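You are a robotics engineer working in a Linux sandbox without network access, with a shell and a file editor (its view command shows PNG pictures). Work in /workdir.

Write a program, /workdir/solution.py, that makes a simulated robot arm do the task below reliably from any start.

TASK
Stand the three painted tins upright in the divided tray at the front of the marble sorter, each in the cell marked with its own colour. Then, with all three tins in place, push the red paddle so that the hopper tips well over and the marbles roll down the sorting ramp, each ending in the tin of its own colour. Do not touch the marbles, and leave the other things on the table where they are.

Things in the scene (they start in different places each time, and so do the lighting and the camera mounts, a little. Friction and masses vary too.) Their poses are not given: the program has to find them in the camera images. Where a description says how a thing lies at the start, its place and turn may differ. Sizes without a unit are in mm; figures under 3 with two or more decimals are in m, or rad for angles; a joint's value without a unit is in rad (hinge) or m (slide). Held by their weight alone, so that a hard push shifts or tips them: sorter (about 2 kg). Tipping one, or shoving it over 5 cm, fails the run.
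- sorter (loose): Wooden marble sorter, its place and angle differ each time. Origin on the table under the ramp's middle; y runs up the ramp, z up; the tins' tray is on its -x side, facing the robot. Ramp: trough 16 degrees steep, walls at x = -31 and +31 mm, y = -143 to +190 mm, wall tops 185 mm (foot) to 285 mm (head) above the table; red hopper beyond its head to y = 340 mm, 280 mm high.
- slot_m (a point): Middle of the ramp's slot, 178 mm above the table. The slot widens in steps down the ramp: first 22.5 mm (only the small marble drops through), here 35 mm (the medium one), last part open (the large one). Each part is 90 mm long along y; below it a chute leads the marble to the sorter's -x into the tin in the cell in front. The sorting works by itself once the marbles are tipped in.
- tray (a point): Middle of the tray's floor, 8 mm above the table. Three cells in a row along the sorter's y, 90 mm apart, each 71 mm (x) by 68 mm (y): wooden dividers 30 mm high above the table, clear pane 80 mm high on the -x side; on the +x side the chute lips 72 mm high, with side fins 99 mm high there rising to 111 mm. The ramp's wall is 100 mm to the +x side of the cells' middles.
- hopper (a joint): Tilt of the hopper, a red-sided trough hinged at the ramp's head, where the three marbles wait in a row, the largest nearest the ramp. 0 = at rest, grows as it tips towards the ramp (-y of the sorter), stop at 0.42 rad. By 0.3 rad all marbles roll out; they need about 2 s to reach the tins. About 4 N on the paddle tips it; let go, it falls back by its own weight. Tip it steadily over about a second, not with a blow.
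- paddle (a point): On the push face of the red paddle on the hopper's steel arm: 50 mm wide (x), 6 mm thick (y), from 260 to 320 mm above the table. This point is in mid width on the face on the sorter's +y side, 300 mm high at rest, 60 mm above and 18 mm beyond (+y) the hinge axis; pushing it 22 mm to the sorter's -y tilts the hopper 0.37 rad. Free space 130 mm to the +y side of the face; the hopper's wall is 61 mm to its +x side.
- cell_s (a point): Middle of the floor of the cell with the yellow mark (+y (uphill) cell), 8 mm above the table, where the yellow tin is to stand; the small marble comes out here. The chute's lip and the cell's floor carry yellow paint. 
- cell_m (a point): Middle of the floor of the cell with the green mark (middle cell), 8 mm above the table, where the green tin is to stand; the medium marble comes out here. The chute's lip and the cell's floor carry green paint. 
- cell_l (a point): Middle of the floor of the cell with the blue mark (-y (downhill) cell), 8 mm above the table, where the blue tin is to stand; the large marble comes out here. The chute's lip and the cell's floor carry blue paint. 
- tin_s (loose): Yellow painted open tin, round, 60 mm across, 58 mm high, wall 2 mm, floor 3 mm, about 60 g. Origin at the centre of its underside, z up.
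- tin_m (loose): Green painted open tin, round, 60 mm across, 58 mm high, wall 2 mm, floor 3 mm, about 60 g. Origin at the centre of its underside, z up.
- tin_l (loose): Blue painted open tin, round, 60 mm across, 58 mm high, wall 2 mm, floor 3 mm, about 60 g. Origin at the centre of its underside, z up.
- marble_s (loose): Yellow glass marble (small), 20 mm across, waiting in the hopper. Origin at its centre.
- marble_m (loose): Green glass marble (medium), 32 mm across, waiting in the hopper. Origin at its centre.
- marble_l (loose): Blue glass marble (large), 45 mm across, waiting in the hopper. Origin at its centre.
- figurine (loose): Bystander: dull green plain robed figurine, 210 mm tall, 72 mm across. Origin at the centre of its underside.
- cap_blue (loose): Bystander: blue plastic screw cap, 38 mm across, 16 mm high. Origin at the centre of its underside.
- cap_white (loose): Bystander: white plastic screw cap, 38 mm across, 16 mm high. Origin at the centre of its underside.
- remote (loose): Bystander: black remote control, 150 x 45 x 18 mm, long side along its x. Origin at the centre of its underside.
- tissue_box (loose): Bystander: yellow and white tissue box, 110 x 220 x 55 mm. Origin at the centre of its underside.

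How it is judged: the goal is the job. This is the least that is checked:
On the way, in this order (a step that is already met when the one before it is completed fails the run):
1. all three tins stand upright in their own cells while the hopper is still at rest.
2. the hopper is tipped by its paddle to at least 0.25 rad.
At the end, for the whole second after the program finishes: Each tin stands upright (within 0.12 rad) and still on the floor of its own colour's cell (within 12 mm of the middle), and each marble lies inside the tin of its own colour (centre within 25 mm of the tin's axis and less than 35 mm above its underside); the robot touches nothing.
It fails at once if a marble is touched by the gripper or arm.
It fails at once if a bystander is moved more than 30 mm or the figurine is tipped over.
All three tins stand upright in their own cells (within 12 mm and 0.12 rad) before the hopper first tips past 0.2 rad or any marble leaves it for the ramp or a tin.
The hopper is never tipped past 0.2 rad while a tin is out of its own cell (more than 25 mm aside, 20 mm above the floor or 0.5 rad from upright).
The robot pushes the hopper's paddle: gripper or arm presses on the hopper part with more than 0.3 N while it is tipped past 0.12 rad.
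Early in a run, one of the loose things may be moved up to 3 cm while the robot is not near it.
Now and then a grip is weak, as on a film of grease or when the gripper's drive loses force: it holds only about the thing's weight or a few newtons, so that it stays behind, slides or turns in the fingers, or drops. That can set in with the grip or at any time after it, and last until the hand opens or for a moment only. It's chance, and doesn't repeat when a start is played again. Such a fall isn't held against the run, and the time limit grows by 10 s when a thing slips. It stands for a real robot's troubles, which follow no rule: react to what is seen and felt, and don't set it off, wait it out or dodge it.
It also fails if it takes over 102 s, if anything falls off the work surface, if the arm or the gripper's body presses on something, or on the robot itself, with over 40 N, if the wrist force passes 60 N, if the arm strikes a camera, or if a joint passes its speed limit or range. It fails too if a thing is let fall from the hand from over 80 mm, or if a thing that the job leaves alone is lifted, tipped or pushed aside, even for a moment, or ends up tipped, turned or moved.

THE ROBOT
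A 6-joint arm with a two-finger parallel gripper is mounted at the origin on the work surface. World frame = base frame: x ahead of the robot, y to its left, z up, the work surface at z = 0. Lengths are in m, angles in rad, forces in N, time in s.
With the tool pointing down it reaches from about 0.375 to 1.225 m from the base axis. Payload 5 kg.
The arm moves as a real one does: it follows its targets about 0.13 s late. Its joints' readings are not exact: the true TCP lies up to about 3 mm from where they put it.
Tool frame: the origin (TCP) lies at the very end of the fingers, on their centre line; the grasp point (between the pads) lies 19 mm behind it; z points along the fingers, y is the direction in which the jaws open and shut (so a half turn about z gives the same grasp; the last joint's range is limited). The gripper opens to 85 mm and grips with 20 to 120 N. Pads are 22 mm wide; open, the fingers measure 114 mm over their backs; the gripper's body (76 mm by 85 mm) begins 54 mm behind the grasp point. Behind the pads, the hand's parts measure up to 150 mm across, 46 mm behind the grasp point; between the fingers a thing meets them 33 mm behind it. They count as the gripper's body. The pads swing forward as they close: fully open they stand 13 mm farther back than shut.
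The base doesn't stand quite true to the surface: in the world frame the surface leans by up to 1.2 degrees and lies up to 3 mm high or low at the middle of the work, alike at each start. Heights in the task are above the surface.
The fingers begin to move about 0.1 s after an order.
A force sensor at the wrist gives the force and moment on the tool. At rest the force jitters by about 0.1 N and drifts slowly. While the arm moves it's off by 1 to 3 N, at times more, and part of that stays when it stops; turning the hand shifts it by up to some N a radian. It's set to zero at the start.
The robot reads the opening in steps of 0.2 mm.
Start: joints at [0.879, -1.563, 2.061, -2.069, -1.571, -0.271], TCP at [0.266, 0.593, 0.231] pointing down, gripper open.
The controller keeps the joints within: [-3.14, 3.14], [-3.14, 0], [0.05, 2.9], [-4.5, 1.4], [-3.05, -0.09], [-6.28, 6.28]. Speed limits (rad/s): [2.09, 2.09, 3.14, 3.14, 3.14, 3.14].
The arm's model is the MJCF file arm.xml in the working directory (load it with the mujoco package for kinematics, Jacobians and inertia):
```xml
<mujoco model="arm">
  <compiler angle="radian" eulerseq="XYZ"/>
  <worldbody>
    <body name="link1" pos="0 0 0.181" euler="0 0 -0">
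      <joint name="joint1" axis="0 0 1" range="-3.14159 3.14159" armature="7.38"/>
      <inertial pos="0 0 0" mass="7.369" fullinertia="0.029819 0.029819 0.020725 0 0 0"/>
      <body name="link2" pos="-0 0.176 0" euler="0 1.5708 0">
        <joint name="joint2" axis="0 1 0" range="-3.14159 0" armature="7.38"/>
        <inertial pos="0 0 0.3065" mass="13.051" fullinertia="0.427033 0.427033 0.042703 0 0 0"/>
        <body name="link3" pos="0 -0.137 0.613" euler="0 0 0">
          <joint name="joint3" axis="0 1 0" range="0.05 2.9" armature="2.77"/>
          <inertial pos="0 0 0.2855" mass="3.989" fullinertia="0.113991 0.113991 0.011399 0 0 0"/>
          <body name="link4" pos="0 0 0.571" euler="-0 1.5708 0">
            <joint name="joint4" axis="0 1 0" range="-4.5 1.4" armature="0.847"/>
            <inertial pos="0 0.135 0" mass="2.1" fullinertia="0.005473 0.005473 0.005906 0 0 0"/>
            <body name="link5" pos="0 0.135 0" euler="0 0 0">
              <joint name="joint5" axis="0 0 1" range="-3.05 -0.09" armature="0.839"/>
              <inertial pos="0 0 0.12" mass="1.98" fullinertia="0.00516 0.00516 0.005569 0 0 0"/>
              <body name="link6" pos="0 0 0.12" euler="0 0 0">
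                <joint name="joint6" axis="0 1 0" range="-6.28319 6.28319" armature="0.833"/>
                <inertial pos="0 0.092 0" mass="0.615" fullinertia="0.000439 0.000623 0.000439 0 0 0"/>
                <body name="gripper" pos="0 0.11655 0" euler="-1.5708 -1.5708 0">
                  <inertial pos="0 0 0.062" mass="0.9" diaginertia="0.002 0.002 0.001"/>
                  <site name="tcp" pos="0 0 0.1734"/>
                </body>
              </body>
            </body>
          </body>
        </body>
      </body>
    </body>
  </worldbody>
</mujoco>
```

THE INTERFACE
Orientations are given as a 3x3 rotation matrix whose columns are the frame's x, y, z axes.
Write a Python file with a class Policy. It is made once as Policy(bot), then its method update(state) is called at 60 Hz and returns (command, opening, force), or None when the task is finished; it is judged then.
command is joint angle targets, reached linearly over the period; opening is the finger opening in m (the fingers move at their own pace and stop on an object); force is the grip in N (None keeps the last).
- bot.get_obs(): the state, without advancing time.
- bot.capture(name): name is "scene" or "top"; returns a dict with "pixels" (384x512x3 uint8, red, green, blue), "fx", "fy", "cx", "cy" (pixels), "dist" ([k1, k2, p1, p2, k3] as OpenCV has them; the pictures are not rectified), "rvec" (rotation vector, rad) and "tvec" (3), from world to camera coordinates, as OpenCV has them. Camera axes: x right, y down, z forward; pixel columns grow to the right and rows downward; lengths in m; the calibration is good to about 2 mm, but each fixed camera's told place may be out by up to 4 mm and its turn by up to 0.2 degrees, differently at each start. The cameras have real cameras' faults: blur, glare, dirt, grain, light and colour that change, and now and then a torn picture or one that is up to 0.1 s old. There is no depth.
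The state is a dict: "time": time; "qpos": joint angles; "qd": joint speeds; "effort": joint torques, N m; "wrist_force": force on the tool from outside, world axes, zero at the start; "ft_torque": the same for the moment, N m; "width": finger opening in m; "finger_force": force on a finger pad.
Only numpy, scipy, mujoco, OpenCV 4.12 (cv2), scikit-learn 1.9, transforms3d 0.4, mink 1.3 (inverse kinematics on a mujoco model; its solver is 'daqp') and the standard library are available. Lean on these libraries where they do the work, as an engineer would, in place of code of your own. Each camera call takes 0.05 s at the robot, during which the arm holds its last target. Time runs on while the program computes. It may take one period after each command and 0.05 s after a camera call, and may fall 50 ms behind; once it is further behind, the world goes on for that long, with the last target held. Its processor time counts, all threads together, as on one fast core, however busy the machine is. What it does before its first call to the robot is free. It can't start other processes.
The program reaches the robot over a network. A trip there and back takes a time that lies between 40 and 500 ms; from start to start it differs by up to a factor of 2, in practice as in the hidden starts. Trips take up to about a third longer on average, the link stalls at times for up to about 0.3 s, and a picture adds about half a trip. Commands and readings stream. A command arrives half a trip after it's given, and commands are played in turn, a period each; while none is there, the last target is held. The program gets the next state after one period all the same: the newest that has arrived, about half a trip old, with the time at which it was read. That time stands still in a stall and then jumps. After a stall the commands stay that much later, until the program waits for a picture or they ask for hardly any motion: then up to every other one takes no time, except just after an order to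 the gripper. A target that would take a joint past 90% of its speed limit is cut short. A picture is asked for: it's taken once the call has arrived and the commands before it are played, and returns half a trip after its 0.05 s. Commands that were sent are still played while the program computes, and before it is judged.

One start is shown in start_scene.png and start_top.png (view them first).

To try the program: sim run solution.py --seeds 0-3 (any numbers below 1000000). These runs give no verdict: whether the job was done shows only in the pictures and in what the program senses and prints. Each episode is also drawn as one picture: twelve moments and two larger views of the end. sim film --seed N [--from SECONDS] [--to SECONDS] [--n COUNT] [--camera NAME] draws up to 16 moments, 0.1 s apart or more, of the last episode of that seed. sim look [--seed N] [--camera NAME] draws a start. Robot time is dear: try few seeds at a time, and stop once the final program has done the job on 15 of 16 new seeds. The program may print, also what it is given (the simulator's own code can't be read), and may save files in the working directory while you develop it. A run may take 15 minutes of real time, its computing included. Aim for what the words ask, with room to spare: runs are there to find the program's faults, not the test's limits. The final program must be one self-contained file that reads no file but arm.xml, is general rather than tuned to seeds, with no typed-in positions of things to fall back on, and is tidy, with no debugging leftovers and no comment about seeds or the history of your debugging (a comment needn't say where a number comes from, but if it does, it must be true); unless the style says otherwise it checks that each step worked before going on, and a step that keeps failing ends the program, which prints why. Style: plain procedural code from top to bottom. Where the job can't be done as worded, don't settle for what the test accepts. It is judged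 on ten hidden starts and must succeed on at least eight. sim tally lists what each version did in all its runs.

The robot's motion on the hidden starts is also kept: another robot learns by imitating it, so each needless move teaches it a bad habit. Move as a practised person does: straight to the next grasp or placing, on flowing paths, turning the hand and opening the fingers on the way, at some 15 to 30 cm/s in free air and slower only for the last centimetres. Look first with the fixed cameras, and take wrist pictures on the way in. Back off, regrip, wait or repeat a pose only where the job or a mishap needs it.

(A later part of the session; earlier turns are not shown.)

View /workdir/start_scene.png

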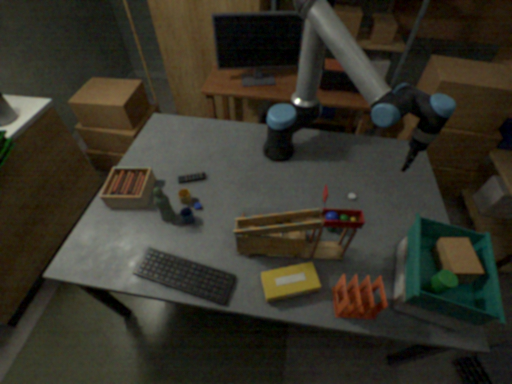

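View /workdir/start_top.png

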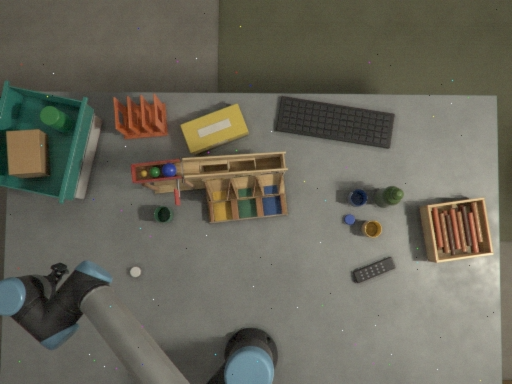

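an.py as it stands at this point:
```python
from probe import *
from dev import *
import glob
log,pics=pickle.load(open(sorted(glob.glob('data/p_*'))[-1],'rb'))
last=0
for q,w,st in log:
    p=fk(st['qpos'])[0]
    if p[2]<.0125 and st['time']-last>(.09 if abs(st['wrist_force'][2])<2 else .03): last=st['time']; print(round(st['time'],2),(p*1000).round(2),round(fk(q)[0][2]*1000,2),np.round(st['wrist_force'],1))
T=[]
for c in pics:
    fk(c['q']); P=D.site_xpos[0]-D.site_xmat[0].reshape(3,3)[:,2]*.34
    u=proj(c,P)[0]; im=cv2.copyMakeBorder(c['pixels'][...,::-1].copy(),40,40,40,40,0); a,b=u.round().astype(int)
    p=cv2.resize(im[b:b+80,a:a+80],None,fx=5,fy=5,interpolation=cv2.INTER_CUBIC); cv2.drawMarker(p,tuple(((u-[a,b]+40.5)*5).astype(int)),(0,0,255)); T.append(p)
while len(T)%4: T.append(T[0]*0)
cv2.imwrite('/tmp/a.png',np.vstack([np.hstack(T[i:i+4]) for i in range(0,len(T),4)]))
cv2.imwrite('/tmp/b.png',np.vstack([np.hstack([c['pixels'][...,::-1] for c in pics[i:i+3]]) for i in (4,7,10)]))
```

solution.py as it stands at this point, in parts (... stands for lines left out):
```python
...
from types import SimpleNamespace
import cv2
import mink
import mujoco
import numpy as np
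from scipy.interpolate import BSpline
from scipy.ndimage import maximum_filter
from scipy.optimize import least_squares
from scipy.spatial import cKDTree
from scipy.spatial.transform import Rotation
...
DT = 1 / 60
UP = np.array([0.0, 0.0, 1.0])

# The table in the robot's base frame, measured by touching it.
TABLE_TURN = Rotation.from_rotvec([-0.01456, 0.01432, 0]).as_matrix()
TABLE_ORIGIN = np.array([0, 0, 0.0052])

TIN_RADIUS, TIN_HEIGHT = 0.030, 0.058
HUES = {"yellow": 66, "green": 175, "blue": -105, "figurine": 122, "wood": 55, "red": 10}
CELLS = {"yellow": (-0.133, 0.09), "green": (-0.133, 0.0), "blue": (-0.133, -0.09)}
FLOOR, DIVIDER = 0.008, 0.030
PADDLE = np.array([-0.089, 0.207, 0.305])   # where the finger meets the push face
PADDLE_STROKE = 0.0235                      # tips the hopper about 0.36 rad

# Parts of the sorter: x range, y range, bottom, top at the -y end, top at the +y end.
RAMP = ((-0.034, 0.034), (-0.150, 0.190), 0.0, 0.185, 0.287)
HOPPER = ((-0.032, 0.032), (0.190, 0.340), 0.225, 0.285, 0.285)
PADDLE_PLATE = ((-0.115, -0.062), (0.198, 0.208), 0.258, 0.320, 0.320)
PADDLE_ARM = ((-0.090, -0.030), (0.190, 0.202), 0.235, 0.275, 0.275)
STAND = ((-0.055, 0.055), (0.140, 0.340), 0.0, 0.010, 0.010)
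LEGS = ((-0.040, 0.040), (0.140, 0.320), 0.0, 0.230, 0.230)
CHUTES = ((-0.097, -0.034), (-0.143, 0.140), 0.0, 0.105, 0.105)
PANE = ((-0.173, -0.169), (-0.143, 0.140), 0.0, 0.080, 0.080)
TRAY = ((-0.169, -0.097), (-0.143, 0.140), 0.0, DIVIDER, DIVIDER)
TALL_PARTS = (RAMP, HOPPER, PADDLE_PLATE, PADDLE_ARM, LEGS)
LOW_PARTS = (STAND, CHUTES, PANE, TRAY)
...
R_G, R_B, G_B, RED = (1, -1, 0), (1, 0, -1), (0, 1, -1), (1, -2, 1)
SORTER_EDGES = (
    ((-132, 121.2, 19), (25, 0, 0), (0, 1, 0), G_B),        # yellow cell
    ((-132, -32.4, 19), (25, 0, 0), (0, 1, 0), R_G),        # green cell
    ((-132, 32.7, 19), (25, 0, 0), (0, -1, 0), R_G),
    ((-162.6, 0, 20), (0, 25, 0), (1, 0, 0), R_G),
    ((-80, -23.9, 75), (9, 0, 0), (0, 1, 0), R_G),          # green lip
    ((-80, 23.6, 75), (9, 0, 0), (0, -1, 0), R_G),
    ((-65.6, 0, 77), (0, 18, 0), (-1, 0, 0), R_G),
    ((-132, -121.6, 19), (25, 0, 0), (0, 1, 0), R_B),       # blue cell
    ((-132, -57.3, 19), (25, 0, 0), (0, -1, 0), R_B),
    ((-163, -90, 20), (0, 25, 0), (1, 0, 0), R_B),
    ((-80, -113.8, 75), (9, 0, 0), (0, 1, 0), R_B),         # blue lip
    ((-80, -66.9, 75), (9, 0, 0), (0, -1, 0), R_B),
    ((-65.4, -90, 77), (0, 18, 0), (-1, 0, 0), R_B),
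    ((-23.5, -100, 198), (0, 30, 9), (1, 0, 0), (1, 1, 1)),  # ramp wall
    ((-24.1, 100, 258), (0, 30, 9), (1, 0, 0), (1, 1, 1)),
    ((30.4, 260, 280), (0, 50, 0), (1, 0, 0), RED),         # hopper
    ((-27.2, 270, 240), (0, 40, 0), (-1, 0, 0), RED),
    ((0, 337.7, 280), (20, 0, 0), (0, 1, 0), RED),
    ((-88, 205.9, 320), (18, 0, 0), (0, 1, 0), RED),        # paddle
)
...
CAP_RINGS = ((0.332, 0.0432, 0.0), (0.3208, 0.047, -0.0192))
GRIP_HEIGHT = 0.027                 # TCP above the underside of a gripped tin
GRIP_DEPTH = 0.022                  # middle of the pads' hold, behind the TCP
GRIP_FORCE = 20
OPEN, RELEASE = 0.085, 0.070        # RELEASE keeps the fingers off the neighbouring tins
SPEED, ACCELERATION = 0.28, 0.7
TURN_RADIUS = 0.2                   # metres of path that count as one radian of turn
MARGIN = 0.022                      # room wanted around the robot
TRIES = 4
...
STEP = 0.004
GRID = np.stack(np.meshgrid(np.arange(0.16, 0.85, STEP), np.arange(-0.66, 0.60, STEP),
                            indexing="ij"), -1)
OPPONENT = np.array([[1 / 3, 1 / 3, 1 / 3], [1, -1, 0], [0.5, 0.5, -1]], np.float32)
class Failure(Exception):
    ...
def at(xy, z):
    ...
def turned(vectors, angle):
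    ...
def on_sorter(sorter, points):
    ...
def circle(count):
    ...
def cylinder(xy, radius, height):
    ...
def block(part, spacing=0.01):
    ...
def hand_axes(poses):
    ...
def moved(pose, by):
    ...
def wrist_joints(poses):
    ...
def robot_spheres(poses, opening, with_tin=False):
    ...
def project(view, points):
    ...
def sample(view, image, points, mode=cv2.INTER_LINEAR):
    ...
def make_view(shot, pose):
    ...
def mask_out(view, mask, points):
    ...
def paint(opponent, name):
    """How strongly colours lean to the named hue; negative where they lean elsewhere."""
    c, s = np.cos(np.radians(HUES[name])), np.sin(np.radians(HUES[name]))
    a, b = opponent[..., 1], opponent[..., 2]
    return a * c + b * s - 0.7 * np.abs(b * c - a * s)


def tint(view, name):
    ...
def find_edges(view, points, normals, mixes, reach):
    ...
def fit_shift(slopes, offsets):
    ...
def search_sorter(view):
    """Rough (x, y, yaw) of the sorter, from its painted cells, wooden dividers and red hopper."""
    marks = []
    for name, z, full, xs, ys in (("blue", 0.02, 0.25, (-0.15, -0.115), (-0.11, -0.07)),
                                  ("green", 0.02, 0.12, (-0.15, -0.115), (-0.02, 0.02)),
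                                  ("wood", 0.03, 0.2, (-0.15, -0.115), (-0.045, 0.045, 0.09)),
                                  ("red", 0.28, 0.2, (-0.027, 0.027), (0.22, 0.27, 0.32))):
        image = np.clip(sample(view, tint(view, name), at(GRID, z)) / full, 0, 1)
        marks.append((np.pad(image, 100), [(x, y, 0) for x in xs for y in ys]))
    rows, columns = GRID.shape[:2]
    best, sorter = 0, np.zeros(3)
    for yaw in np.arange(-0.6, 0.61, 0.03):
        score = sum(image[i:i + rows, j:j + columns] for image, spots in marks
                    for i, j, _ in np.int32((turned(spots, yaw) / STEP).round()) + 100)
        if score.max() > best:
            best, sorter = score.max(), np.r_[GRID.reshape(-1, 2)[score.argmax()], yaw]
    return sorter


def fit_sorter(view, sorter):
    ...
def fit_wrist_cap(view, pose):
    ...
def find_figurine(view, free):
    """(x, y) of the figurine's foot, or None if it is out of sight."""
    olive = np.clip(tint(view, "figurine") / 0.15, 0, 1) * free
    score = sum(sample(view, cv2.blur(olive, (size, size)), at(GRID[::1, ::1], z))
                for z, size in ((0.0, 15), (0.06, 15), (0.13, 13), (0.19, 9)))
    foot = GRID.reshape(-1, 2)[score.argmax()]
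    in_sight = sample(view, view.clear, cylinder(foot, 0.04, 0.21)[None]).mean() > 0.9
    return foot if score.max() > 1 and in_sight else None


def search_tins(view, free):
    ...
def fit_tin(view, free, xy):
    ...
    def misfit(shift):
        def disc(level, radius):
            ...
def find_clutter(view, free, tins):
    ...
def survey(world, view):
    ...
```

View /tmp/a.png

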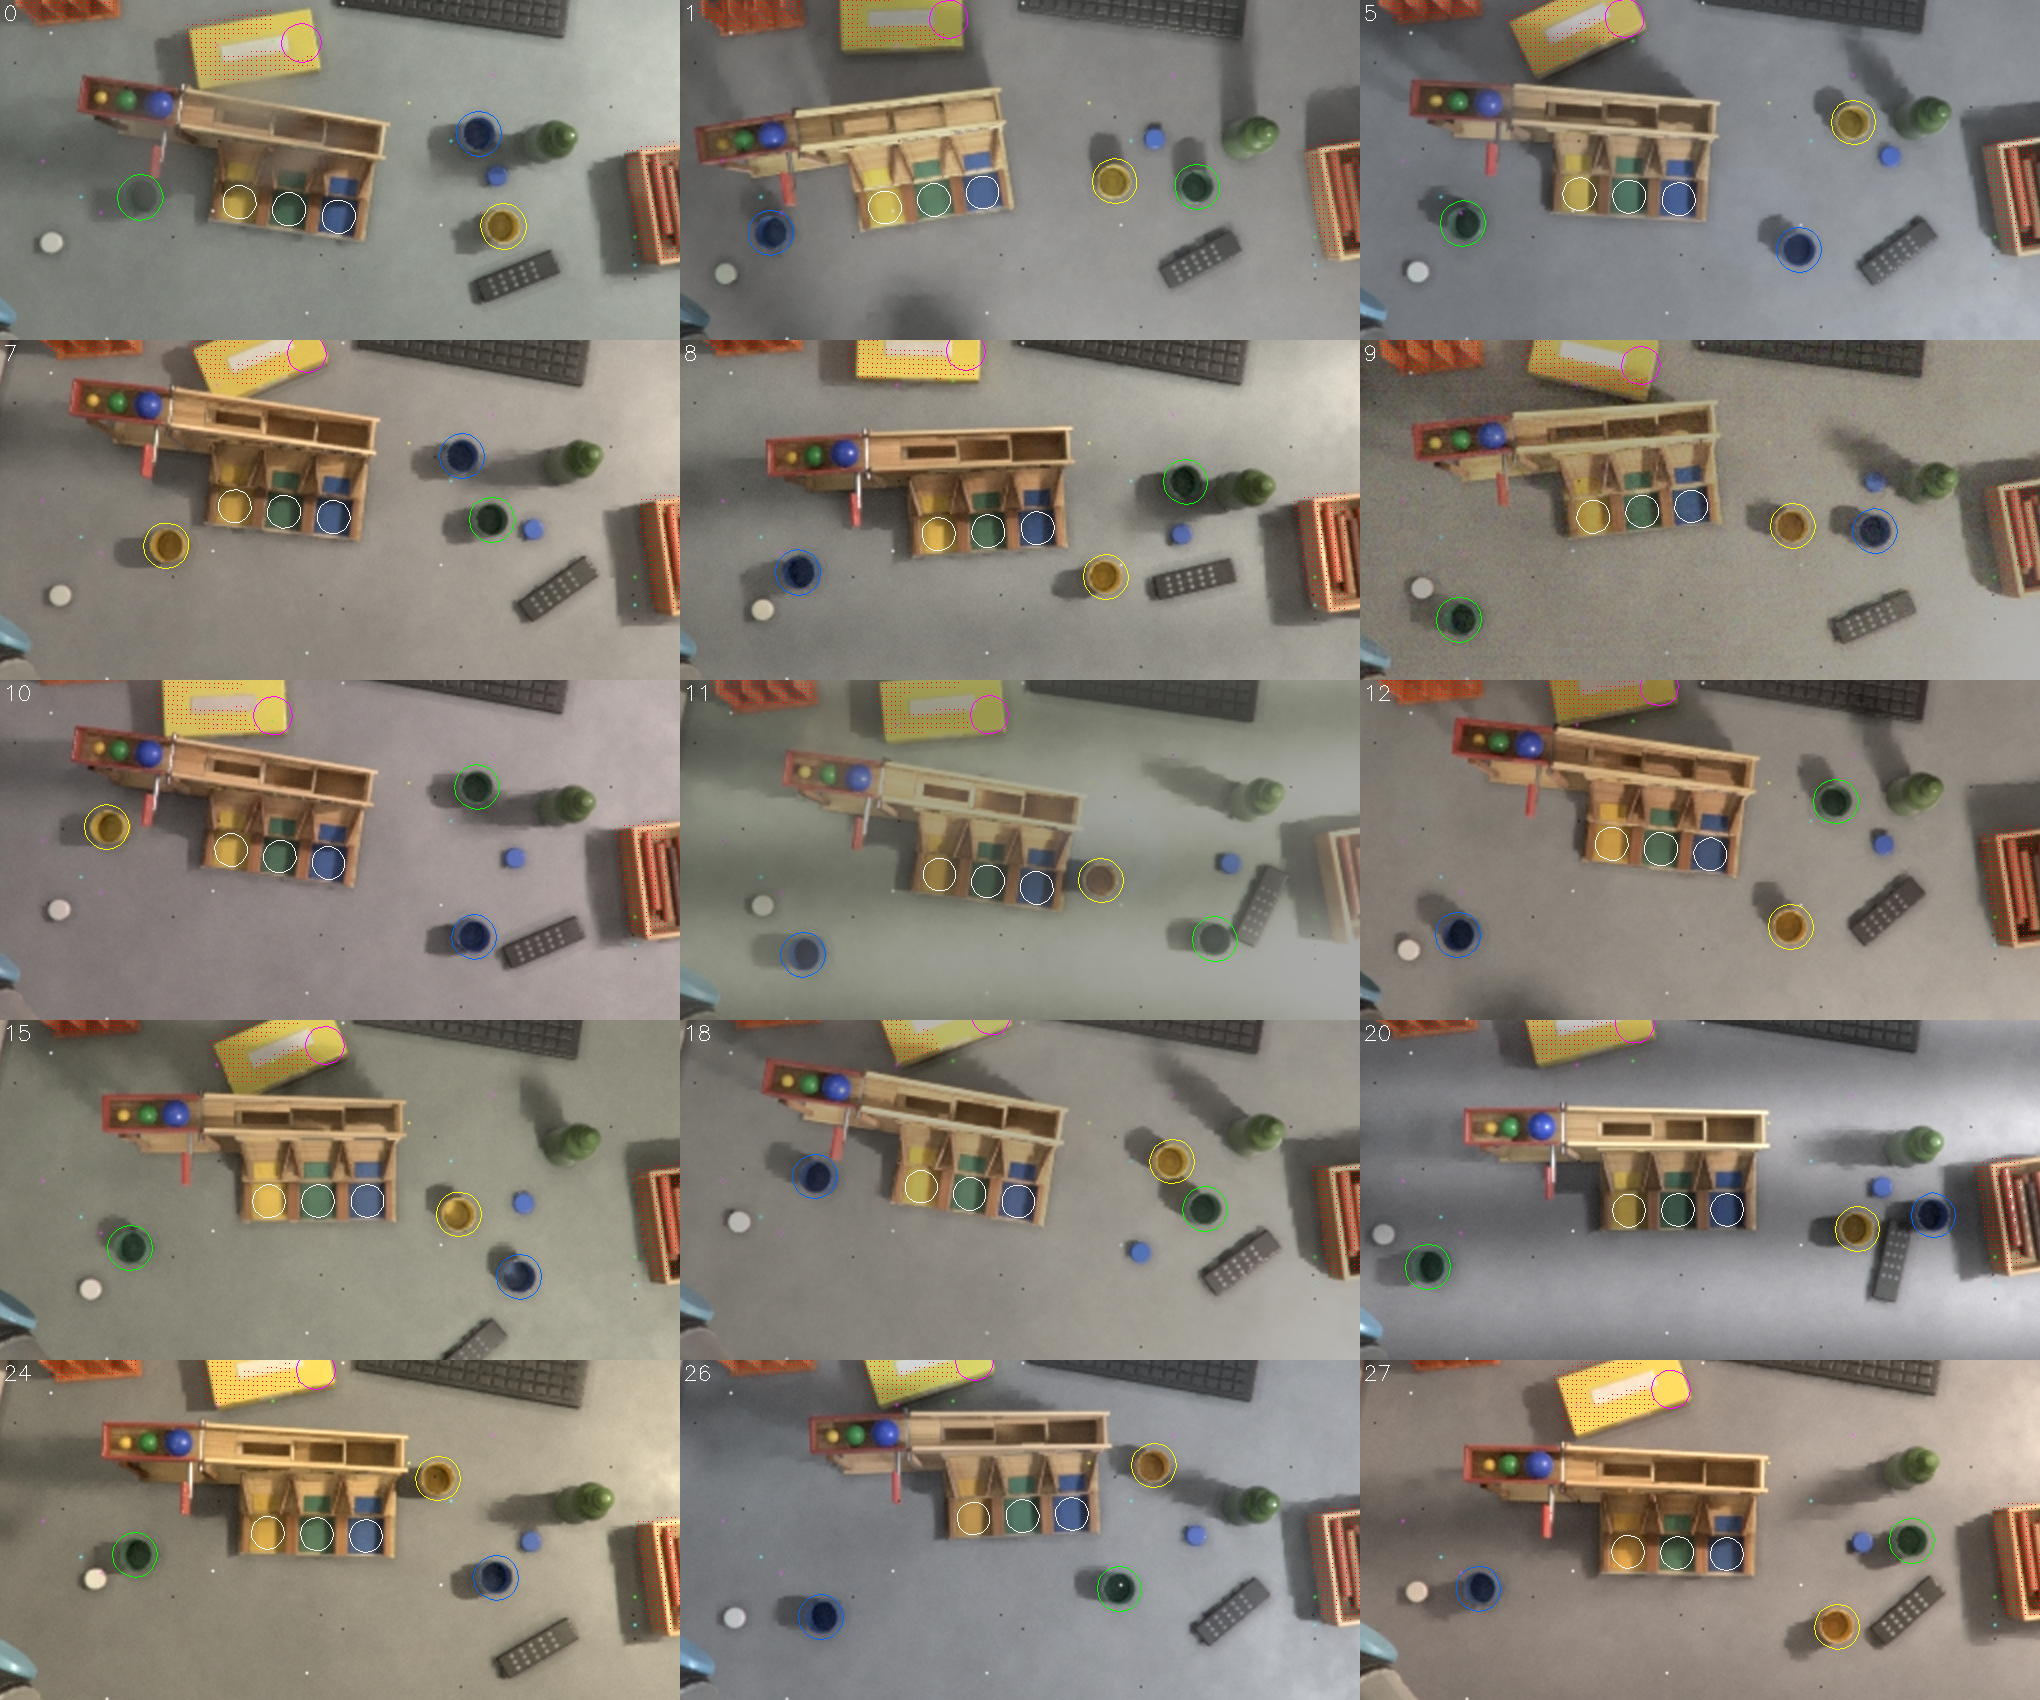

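```bash
cd /workdir; python - <<'E'
s=open('solution.py').read()
s=s.replace('''HUES = {"yellow": 66, "green": 175, "blue": -105, "figurine": 122, "wood": 55, "red": 10}''','''HUES = {"yellow": (66, 50), "green": (175, 55), "blue": (-105, 50),     # hue and spread, degrees
        "figurine": (125, 30), "wood": (55, 50), "red": (10, 50)}''')
s=s.replace('''    c, s = np.cos(np.radians(HUES[name])), np.sin(np.radians(HUES[name]))
    a, b = opponent[..., 1], opponent[..., 2]
    return a * c + b * s - 0.7 * np.abs(b * c - a * s)''','''    hue, spread = np.radians(HUES[name])
    c, s, slope = float(np.cos(hue)), float(np.sin(hue)), float(1 / np.tan(spread))
    a, b = opponent[..., 1], opponent[..., 2]
    return a * c + b * s - slope * np.abs(b * c - a * s)''')
s=s.replace('tint(view, "figurine") / 0.15, 0, 1)','tint(view, "figurine") / 0.1, -1, 1)').replace('at(GRID[::1, ::1], z)','at(GRID, z)').replace("score.max() > 1 and","score.max() > 0.6 and")
open('solution.py','w').write(s)
E
cat >> tp.py <<'E'
    C=[]
    for s,w in W.items():
        c=shot(s); v=S.make_view(c,START)
        if w.sorter is None: continue
        im=cv2.copyMakeBorder(draw(v,w,c['pixels']),60,60,60,60,0)
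        for n in ['yellow','green','blue','f']:
            xy=w.figurine if n=='f' else w.tins.get(n)
            if xy is None: C.append(np.zeros((60,60,3),np.uint8)); continue
            a,b=np.int32(S.project(v,S.at(xy,.058))*2)+60; p=im[b-30:b+30,a-30:a+30].copy()
            if n=='yellow': cv2.putText(p,str(s),(0,9),0,.35,(255,255,255))
            C.append(p)
    while len(C)%32: C.append(C[0]*0)
    cv2.imwrite('/tmp/b.png',np.vstack([np.hstack(C[i:i+32]) for i in range(0,len(C),32)]))
E
OMP_NUM_THREADS=1 python tp.py | tail -30
```

View /tmp/a.png

View /tmp/b.png

```text
11 [ 0.58038395 -0.0231613  -0.14285794] None {'blue': array([0.32 , 0.326]), 'green': array([ 0.342, -0.409]), 'yellow': array([ 0.449, -0.208])}
32 [ 0.60678531 -0.04072729 -0.01000377] None {'yellow': array([0.35 , 0.332]), 'green': array([ 0.424, -0.326]), 'blue': array([ 0.618, -0.331])}
34 [ 5.96721706e-01 -1.41775353e-04  4.17928842e-02] [ 0.496 -0.46 ] {'blue': array([0.3  , 0.313]), 'green': array([ 0.32 , -0.295]), 'yellow': array([ 0.533, -0.361])}
36 None None {}
41 [0.60891534 0.0988562  0.10475537] None {'green': array([0.269, 0.362]), 'blue': array([ 0.36 , -0.214]), 'yellow': array([ 0.43 , -0.336])}
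44 [0.60794512 0.03829773 0.18362535] None {'yellow': array([0.308, 0.299]), 'green': array([ 0.449, -0.204]), 'blue': array([ 0.523, -0.387])}
59 [ 0.59751872  0.06931083 -0.05546705] None {'blue': array([0.369, 0.287]), 'yellow': array([ 0.384, -0.297]), 'green': array([ 0.503, -0.396])}
88 [0.62672029 0.03721622 0.06791014] None {'yellow': array([ 0.344, -0.281]), 'blue': array([0.504, 0.36 ]), 'green': array([ 0.529, -0.252])}
90 [ 0.53244299 -0.01124998  0.00748672] None {'blue': array([0.241, 0.365]), 'green': array([ 0.424, -0.256]), 'yellow': array([ 0.497, -0.338])}
97 [0.63431127 0.03028068 0.17973233] None {'green': array([ 0.357, -0.407]), 'yellow': array([0.429, 0.387]), 'blue': array([ 0.563, -0.242])}
103 [ 0.61066952 -0.082076    0.14399289] [ 0.664 -0.524] {'green': array([0.443, 0.252]), 'yellow': array([ 0.557, -0.417]), 'blue': array([ 0.593, -0.323])}
116 [ 0.66899819 -0.00734311  0.18182769] None {'blue': array([0.396, 0.207]), 'green': array([ 0.396, -0.451]), 'yellow': array([ 0.532, -0.397])}
150 [ 0.55533375  0.00801179 -0.0541057 ] None {'green': array([0.336, 0.401]), 'blue': array([ 0.381, -0.368]), 'yellow': array([ 0.625, -0.274])}
158 [0.58839283 0.05423961 0.03567313] None {'yellow': array([0.28 , 0.371]), 'green': array([ 0.348, -0.199]), 'blue': array([ 0.468, -0.385])}
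165 [0.62045654 0.08815879 0.12550361] None {'blue': array([ 0.294, -0.336]), 'green': array([0.311, 0.388]), 'yellow': array([ 0.425, -0.333])}
168 [0.64352453 0.00608588 0.09365008] [0.796 0.036] {'green': array([ 0.346, -0.406]), 'yellow': array([0.415, 0.264]), 'blue': array([ 0.503, -0.373])}
170 [0.62712869 0.02901061 0.14741577] None {'green': array([ 0.392, -0.409]), 'yellow': array([0.396, 0.391]), 'blue': array([ 0.556, -0.285])}
171 [ 0.57933488 -0.02961311 -0.03466199] None {'green': array([ 0.448, -0.438]), 'blue': array([0.465, 0.197]), 'yellow': array([ 0.63 , -0.259])}
173 [ 0.60675185  0.05795725 -0.00350387] [ 0.556 -0.368] {'yellow': array([ 0.277, -0.34 ]), 'green': array([0.377, 0.245]), 'blue': array([ 0.451, -0.2  ])}
185 [ 0.55706765 -0.01121976 -0.02258834] None {'blue': array([0.429, 0.359]), 'yellow': array([ 0.448, -0.335]), 'green': array([ 0.544, -0.396])}
187 None None {}
189 [ 0.67285842 -0.05222543  0.05683152] [ 0.52  -0.532] {'green': array([ 0.443, -0.319]), 'yellow': array([0.464, 0.251]), 'blue': array([ 0.575, -0.404])}
193 [ 0.60184568  0.00582849 -0.12286752] None {'yellow': array([0.295, 0.346]), 'blue': array([ 0.493, -0.191]), 'green': array([ 0.368, -0.221])}
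194 [0.59555601 0.0320744  0.15670532] None {'blue': array([0.375, 0.238]), 'yellow': array([ 0.42 , -0.395]), 'green': array([ 0.515, -0.249])}
198 [ 0.65057119 -0.01132448  0.04171754] None {'green': array([0.421, 0.162]), 'yellow': array([ 0.428, -0.296]), 'blue': array([ 0.533, -0.363])}
0.15669429844499985
```

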